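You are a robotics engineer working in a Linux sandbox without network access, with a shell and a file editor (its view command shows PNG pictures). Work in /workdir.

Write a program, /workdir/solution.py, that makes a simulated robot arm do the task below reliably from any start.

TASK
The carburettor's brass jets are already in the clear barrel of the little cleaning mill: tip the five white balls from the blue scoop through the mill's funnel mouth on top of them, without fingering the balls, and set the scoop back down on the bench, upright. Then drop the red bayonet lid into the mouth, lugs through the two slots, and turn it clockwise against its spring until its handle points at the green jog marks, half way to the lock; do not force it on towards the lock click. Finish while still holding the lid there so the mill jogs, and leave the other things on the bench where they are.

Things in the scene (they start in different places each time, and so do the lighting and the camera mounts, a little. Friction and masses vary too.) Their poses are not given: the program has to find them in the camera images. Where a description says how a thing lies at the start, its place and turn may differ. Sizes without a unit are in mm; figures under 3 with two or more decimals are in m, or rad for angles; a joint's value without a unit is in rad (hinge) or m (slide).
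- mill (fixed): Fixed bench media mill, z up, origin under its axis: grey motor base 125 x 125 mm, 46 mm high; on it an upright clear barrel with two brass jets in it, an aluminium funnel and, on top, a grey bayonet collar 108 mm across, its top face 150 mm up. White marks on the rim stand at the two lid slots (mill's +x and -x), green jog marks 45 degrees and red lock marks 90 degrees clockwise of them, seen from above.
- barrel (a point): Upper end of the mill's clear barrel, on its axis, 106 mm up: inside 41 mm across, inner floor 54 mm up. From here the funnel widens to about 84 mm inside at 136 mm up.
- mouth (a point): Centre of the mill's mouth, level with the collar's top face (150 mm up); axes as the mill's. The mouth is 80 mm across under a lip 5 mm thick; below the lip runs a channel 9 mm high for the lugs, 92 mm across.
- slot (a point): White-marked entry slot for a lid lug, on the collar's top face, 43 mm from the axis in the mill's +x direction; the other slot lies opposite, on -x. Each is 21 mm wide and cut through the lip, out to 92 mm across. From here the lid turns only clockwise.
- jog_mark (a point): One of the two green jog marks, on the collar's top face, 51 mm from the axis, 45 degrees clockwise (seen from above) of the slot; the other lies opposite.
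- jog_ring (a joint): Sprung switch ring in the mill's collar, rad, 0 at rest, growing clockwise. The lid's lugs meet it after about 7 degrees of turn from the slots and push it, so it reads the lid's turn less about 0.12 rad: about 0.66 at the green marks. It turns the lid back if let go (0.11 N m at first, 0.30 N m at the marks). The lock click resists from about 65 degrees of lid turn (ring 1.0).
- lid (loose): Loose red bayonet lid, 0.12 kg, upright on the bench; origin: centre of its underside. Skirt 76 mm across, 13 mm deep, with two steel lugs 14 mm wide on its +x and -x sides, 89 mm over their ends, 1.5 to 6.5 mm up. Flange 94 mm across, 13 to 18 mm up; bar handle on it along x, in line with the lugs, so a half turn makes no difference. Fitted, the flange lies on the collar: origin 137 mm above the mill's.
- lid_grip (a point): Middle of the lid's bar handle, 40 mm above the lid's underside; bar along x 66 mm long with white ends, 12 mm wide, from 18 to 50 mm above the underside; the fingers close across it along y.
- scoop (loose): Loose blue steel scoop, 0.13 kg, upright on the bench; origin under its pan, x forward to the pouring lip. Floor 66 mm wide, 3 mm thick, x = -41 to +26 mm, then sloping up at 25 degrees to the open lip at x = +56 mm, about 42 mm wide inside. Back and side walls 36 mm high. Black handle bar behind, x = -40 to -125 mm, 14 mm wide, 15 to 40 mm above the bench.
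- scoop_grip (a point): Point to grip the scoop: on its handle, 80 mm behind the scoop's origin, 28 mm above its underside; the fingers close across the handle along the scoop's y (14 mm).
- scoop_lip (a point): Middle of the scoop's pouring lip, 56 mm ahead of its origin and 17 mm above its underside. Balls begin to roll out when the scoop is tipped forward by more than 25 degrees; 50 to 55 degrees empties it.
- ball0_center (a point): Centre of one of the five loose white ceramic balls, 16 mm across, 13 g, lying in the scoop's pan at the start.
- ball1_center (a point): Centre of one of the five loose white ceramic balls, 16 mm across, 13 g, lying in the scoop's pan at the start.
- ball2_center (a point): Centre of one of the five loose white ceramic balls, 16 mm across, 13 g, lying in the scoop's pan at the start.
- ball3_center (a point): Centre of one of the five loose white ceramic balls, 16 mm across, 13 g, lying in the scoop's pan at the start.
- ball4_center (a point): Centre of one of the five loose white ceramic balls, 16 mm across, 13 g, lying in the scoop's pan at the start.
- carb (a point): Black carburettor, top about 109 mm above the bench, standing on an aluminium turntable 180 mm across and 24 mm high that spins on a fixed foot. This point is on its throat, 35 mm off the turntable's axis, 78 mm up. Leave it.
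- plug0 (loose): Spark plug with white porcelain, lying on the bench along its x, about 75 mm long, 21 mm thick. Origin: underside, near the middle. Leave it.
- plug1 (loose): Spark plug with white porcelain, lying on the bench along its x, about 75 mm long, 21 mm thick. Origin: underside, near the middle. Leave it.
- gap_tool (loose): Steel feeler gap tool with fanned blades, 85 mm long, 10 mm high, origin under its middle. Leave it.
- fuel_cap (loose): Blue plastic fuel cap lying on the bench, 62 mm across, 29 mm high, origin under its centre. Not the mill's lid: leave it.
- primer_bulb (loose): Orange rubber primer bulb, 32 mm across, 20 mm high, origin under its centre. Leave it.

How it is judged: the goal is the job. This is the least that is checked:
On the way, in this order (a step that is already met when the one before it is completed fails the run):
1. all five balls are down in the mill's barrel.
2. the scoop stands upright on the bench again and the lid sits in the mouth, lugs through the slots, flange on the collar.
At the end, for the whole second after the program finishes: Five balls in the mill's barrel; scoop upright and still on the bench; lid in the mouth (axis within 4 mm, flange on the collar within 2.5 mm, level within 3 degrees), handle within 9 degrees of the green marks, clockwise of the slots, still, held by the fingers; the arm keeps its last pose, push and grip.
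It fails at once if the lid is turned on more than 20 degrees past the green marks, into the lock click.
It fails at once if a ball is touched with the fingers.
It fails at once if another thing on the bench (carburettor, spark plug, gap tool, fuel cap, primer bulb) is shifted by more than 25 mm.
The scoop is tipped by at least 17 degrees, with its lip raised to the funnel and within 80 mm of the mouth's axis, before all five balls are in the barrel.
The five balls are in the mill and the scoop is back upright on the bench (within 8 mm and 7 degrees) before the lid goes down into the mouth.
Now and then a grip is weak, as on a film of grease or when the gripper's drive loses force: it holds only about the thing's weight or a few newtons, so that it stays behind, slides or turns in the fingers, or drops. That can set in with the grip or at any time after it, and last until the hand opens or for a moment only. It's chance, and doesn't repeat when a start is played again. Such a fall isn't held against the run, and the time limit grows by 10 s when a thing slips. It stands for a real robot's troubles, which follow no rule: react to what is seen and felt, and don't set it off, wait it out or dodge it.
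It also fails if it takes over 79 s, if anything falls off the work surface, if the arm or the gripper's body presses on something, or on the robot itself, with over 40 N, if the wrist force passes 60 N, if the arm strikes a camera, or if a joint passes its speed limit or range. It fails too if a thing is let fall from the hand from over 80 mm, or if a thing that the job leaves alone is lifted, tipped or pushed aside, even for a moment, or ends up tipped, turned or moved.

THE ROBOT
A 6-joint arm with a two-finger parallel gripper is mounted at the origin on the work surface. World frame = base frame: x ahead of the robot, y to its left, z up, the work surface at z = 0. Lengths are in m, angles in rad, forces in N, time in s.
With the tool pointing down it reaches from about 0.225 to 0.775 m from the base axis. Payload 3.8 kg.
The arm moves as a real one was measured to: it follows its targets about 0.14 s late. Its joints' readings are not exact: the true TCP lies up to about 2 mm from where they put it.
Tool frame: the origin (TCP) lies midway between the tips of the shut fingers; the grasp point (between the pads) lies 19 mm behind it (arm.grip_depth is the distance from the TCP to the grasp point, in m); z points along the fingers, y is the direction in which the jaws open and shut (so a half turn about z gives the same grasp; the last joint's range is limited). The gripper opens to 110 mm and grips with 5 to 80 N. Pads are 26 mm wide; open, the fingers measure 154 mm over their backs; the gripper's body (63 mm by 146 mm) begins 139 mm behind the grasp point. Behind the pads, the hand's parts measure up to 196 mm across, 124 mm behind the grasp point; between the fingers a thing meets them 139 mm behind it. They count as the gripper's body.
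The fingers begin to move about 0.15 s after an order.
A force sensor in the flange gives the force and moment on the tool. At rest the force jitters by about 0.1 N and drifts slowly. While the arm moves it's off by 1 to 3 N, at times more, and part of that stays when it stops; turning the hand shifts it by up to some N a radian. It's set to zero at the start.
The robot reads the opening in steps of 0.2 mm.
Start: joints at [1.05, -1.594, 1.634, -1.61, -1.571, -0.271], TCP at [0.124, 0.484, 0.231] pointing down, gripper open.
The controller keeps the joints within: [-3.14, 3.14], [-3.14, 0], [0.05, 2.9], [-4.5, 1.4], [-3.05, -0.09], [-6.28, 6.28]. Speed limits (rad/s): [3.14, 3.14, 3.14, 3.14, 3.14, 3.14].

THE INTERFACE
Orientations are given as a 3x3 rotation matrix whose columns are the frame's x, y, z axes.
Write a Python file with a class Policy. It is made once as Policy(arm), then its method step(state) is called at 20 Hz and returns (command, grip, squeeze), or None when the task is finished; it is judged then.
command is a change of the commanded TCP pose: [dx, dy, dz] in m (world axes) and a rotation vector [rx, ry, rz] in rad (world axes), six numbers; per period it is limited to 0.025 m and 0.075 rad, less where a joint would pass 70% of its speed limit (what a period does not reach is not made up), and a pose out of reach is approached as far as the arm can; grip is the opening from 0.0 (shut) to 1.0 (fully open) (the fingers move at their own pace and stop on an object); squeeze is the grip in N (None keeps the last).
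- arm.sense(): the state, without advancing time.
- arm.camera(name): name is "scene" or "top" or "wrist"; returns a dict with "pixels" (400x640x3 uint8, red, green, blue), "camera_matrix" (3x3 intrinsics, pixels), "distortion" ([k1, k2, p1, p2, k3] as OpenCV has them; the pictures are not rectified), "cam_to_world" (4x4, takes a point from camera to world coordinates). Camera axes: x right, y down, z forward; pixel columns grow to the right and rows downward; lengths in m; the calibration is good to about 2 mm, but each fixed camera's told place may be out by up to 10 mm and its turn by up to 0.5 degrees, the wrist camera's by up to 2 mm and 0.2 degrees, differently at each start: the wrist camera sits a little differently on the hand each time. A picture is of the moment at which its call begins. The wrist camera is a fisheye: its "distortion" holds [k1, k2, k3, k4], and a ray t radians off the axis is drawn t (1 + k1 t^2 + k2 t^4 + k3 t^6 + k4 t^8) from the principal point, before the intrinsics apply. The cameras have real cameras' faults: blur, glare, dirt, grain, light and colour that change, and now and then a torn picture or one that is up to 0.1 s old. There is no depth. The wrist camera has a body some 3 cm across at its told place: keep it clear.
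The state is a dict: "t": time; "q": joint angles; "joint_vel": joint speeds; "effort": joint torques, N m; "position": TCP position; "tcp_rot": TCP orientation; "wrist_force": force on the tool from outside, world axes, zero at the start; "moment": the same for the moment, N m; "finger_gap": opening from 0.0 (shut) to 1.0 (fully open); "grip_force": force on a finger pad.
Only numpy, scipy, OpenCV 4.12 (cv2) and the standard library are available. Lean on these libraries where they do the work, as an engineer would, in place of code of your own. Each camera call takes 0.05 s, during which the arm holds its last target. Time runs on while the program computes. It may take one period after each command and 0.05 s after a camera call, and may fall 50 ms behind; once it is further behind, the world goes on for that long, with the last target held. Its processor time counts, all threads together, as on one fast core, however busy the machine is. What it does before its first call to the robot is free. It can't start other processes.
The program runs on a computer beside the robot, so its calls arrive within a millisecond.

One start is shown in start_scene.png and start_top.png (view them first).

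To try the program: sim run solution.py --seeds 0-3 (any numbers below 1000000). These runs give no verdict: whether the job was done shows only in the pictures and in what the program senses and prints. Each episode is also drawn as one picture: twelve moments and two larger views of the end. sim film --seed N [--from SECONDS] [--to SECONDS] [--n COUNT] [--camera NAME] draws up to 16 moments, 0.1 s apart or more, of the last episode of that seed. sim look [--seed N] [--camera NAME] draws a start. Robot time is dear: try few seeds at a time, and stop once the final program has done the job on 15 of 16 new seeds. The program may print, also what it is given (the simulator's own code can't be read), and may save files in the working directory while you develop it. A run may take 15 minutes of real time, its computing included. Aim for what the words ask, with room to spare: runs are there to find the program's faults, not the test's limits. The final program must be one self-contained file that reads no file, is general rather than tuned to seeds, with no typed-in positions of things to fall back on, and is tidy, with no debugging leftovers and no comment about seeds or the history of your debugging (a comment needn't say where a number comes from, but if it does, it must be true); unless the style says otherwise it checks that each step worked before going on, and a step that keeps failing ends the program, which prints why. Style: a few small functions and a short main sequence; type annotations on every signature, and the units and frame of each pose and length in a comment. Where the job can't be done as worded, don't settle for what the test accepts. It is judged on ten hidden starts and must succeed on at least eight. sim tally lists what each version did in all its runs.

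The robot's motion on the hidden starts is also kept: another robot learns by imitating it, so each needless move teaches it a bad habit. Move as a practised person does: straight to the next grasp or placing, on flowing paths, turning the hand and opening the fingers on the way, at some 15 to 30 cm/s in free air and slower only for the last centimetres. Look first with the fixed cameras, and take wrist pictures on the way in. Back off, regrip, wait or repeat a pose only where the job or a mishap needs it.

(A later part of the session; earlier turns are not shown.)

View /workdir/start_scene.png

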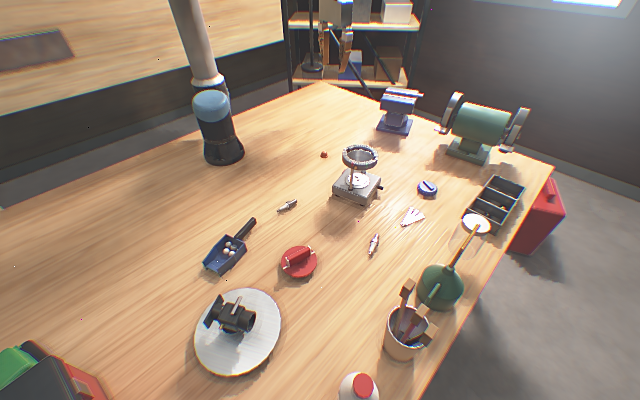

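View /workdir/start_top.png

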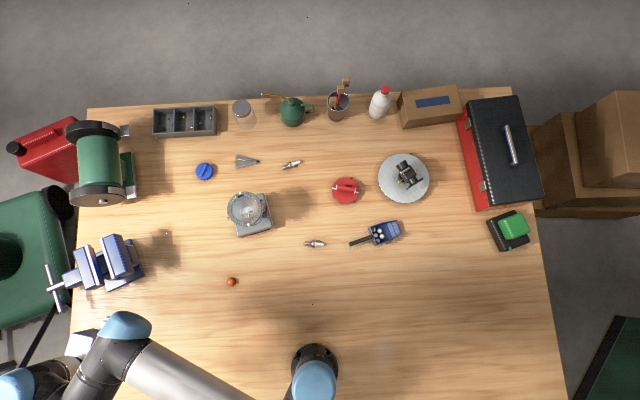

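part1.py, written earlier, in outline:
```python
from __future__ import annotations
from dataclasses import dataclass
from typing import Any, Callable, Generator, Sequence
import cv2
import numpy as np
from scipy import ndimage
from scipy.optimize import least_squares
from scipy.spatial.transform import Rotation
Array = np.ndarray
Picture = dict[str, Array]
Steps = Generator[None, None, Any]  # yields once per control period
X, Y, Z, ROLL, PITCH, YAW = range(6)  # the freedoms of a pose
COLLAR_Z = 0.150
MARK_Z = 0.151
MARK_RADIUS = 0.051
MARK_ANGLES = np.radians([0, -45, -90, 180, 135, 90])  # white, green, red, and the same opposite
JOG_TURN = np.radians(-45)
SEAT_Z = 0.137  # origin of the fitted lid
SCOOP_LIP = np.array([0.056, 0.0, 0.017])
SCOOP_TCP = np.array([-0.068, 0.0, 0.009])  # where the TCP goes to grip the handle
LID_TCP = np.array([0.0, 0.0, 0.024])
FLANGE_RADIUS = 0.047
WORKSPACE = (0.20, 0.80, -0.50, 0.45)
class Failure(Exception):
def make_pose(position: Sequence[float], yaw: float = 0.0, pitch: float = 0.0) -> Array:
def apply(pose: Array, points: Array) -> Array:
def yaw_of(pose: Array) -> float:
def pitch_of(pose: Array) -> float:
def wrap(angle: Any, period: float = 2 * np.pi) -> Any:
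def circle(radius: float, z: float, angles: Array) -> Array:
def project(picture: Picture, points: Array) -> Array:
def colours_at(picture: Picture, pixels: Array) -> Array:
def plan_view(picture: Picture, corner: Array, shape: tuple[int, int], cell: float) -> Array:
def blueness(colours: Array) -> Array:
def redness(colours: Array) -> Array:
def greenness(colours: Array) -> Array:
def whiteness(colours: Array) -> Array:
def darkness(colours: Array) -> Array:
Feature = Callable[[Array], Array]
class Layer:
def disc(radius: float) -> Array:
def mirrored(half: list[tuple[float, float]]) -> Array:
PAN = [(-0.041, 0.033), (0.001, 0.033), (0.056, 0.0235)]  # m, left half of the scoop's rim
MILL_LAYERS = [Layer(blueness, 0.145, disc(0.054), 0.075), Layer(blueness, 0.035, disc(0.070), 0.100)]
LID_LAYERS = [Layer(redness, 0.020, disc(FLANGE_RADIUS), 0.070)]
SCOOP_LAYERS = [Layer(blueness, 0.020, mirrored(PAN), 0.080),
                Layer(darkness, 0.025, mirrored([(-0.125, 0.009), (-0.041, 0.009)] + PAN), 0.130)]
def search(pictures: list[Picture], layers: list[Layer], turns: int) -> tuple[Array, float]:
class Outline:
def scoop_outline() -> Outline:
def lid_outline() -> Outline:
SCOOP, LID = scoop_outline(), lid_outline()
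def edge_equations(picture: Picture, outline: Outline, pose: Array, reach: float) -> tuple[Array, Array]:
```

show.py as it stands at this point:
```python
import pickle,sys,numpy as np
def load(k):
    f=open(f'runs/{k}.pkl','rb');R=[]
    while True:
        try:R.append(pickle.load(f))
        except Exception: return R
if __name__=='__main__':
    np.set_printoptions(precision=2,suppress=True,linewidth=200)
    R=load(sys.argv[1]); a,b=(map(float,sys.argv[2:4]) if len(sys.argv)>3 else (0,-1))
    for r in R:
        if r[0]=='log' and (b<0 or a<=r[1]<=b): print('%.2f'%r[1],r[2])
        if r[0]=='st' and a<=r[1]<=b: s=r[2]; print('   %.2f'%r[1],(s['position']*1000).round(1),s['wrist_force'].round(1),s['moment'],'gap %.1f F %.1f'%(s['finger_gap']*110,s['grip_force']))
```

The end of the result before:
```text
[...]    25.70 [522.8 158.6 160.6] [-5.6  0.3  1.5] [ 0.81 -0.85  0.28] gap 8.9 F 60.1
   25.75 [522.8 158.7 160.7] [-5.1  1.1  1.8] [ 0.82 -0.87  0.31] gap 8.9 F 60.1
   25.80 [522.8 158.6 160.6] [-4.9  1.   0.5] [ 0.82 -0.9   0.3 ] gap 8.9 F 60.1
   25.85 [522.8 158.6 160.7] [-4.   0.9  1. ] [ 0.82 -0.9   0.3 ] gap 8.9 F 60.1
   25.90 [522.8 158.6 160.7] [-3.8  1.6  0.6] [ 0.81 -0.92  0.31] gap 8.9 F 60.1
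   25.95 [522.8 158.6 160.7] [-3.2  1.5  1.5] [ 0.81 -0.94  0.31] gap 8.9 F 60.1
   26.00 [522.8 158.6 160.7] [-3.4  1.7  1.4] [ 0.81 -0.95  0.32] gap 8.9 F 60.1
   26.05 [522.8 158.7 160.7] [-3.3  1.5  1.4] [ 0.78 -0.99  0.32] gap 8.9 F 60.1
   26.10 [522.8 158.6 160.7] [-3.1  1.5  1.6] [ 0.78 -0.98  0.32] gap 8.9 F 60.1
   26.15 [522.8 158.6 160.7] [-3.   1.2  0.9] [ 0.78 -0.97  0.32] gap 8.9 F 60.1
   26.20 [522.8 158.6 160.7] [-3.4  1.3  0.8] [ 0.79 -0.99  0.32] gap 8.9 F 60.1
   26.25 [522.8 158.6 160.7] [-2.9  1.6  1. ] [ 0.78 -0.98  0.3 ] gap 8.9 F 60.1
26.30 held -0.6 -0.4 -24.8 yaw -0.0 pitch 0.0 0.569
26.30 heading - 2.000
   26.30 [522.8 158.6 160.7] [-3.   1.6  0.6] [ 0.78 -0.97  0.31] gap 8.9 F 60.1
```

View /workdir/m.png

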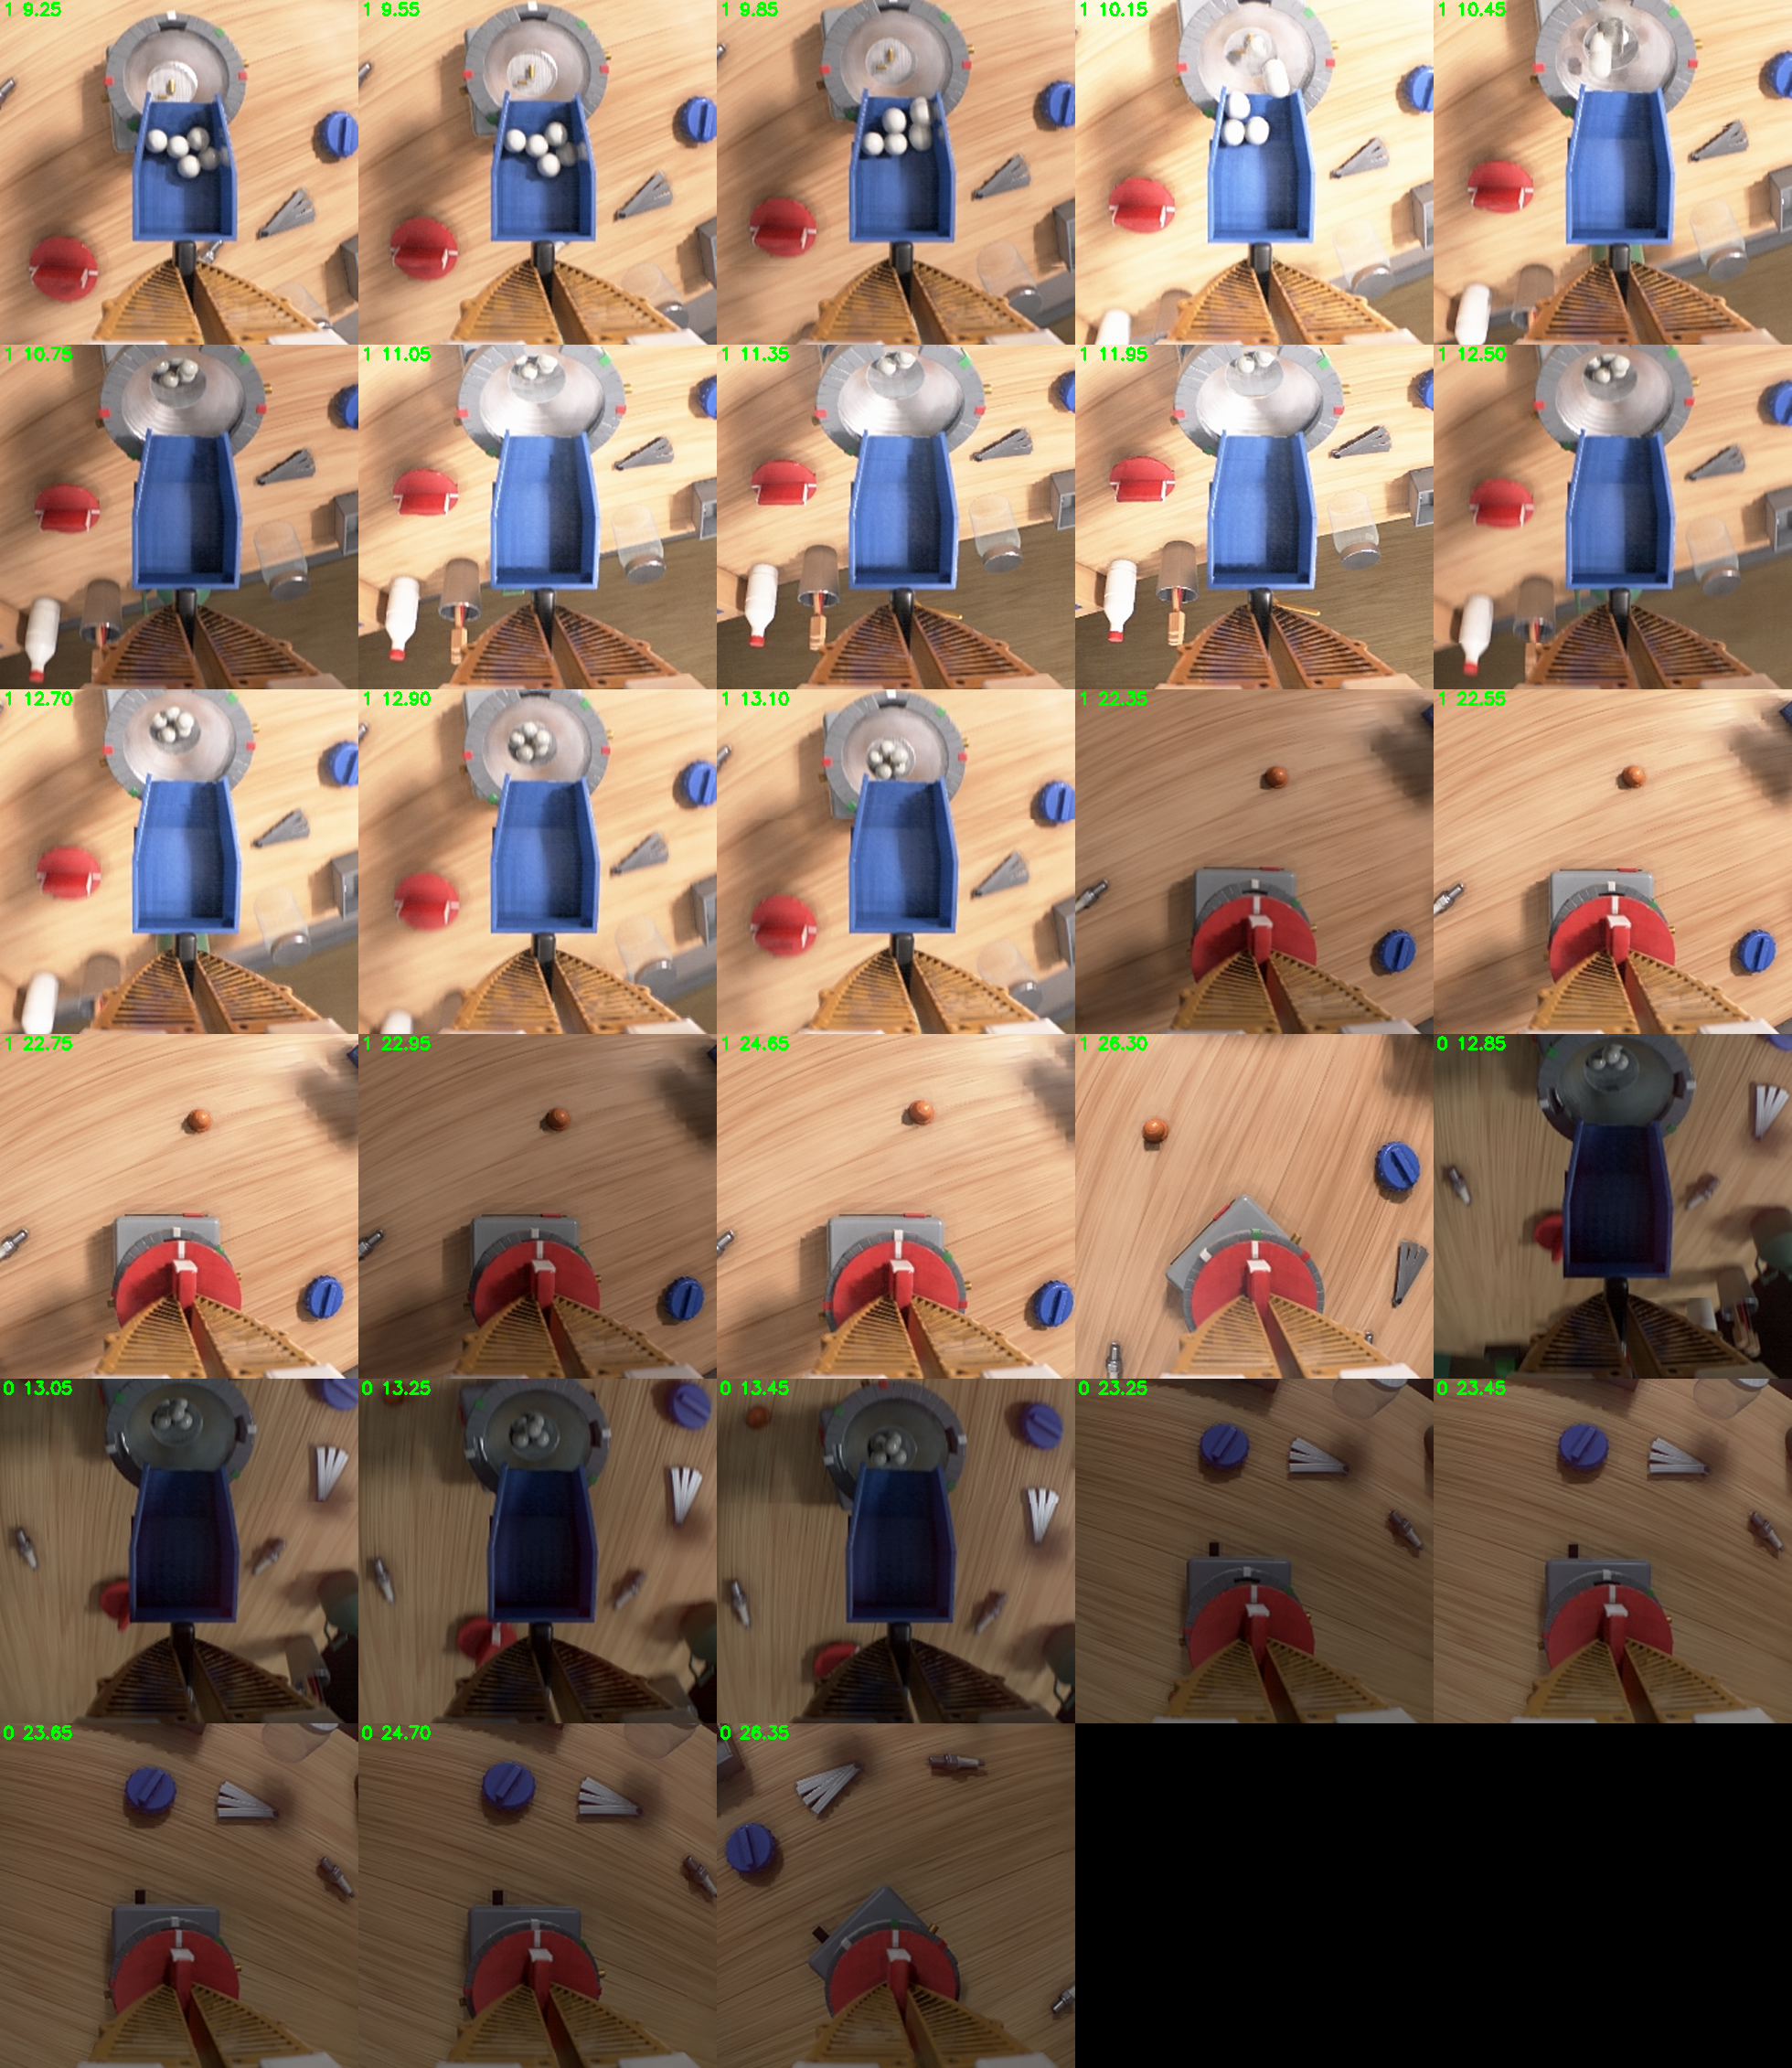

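```bash
cd /workdir; cat >> part1.py <<'E'


def without_lid(picture: Picture, lid: Array) -> Picture:
    """The picture with the lid blacked out, so that its red and white are not taken for rim marks."""
    edge = project(picture, apply(lid, LID.top + 0.001 * LID.normals))
    pixels = cv2.fillConvexPoly(picture["pixels"].copy(), np.round(edge).astype(np.int32), (0, 0, 0))
    return {**picture, "pixels": pixels}


def drooped(scoop: Array, droop: float) -> Array:
    """The scoop's pose after it has swung forward by droop (rad) between the finger pads."""
    return scoop @ make_pose(SCOOP_PADS, 0, droop) @ make_pose(-SCOOP_PADS)


def scoop_droop(picture: Picture, scoop: Array) -> float:
    """The swing (rad) from the given pose that best explains the blue in a wrist picture."""
    droops = np.radians(np.arange(-10, 91, 1.5))
    rim = np.column_stack([mirrored(PAN), np.full(6, 0.036)])
    body = np.vstack([rim, rim * [1, 1, 0] + np.outer(rim[:, 0] > 0.05, [0, 0, 0.014])])  # m, scoop frame
    shapes = project(picture, np.array([apply(drooped(scoop, droop), body) for droop in droops]))
    left, top, width, height = cv2.boundingRect(shapes.reshape(-1, 2))
    crop = picture["pixels"][max(top - 8, 0):top + height, max(left - 8, 0):left + width + 8]
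    blue = blueness(np.log(cv2.blur(crop, (3, 3)).astype(np.float32) + 20))
    blue = np.clip(blue - 0.4 * np.percentile(blue, 90), -0.1, 0.1)
    scores = []
    for shape in shapes - [max(left - 8, 0), max(top - 8, 0)]:
        hull = cv2.convexHull(np.round(shape * 16).astype(np.int32))
        scores.append(np.vdot(blue, cv2.fillConvexPoly(np.zeros_like(blue), hull, 1.0, shift=4)))
    return float(droops[np.argmax(scores)])


def balls_in_pan(picture: Picture, scoop: Array) -> float:
    """About how many balls lie in the scoop, from the area of its pan that is not blue."""
    x, y = np.meshgrid(np.arange(-0.036, 0.050, 0.001), np.arange(-0.027, 0.028, 0.001), indexing="ij")
    z = np.interp(x, [0.020, 0.056], [0.011, 0.022])  # m, scoop frame
    blue = cv2.blur(blueness(colours_at(picture, project(picture, apply(scoop, np.dstack([x, y, z]))))), (3, 3))
    inside = np.abs(y) < np.interp(x, [0.001, 0.056], [0.027, 0.017])
    white = (blue < 0.4 * np.percentile(blue[inside], 80)) & inside
    return float(ndimage.binary_opening(white, np.ones((6, 6))).sum() / (np.pi * 8 ** 2))
E
sed -i 's|^LID_TCP = |SCOOP_PADS = SCOOP_TCP + [0.0, 0.0, 0.019]\nLID_TCP = |' part1.py
cat > t2.py <<'E'
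from part1 import *
from show import load
import sys,time
for k in sys.argv[1:]:
    R=load(k); st=[r for r in R if r[0]=='st']; pics=[r for r in R if r[0]=='pic' and r[2]=='wrist']
    H=make_pose(st[0][2]['position']);H[:3,:3]=st[0][2]['tcp_rot']@np.diag([-1,1,-1.]); C=np.linalg.solve(H,pics[0][3]['cam_to_world'])
    held=None
    for r in pics:
        if 5.5<r[1]<16.3:
            p=r[3]; h=p['cam_to_world']@np.linalg.inv(C)
            if held is None: held=np.linalg.solve(h,fit_outline(p,SCOOP,h@make_pose(-SCOOP_TCP),[X,Y])[0])
            t=time.process_time()
            print('%.2f pitch %.0f droop %.1f balls %.1f'%(r[1],np.degrees(pitch_of(h)),np.degrees(scoop_droop(p,h@held)),balls_in_pan(p,h@held)),round(time.process_time()-t,3))
E
python3 t2.py 0 1
```

```text
5.90 pitch -0 droop 8.0 balls 6.0 0.008
6.35 pitch 0 droop 8.0 balls 6.0 0.008
6.85 pitch 0 droop 8.0 balls 6.4 0.008
7.40 pitch 0 droop 8.0 balls 5.8 0.008
7.95 pitch 0 droop 9.5 balls 5.8 0.008
8.50 pitch 0 droop 6.5 balls 8.4 0.008
8.70 pitch 0 droop 6.5 balls 7.7 0.008
9.00 pitch 0 droop 6.5 balls 5.5 0.008
9.30 pitch 3 droop 6.5 balls 5.3 0.008
9.60 pitch 8 droop 6.5 balls 5.6 0.008
9.90 pitch 14 droop 6.5 balls 5.8 0.008
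10.20 pitch 22 droop 6.5 balls 7.8 0.008
10.50 pitch 30 droop 6.5 balls 6.8 0.008
10.80 pitch 38 droop 6.5 balls 3.9 0.008
11.10 pitch 45 droop 3.5 balls 4.1 0.008
11.40 pitch 50 droop 6.5 balls 6.7 0.007
11.70 pitch 54 droop 6.5 balls 7.1 0.007
12.30 pitch 55 droop 3.5 balls 6.0 0.007
12.85 pitch 44 droop 3.5 balls 4.0 0.008
13.05 pitch 35 droop 6.5 balls 3.5 0.007
13.25 pitch 25 droop 6.5 balls 3.5 0.008
13.45 pitch 16 droop 6.5 balls 1.7 0.007
14.05 pitch 0 droop 6.5 balls 0.2 0.007
14.60 pitch 0 droop 8.0 balls 0.0 0.007
15.15 pitch -0 droop 14.0 balls 0.6 0.008
15.70 pitch 0 droop 8.0 balls 0.0 0.008
16.25 pitch 0 droop 3.5 balls 0.0 0.007
5.80 pitch 0 droop 5.0 balls 5.0 0.007
6.25 pitch -0 droop 5.0 balls 5.0 0.007
6.75 pitch -0 droop 8.0 balls 5.1 0.007
7.30 pitch -0 droop 8.0 balls 6.0 0.007
7.85 pitch 0 droop 5.0 balls 5.6 0.008
8.35 pitch -0 droop 8.0 balls 5.9 0.008
8.65 pitch 0 droop 8.0 balls 5.4 0.007
8.95 pitch 3 droop 12.5 balls 5.7 0.007
9.25 pitch 7 droop 12.5 balls 4.8 0.007
9.55 pitch 14 droop 12.5 balls 4.9 0.007
9.85 pitch 22 droop 12.5 balls 5.3 0.007
10.15 pitch 30 droop 9.5 balls 2.8 0.007
10.45 pitch 38 droop 6.5 balls 0.0 0.007
10.75 pitch 45 droop 5.0 balls 0.0 0.007
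11.05 pitch 50 droop 6.5 balls 0.0 0.007
11.35 pitch 54 droop 5.0 balls 0.0 0.007
11.95 pitch 55 droop 5.0 balls 0.0 0.007
12.50 pitch 44 droop 5.0 balls 0.0 0.007
12.70 pitch 35 droop 5.0 balls 0.0 0.007
12.90 pitch 25 droop 5.0 balls 0.0 0.007
13.10 pitch 16 droop 5.0 balls 0.0 0.007
13.70 pitch 0 droop 8.0 balls 0.0 0.007
14.25 pitch -0 droop 5.0 balls 0.0 0.007
14.80 pitch 0 droop 8.0 balls 0.0 0.007
15.35 pitch -0 droop 8.0 balls 0.0 0.007
```

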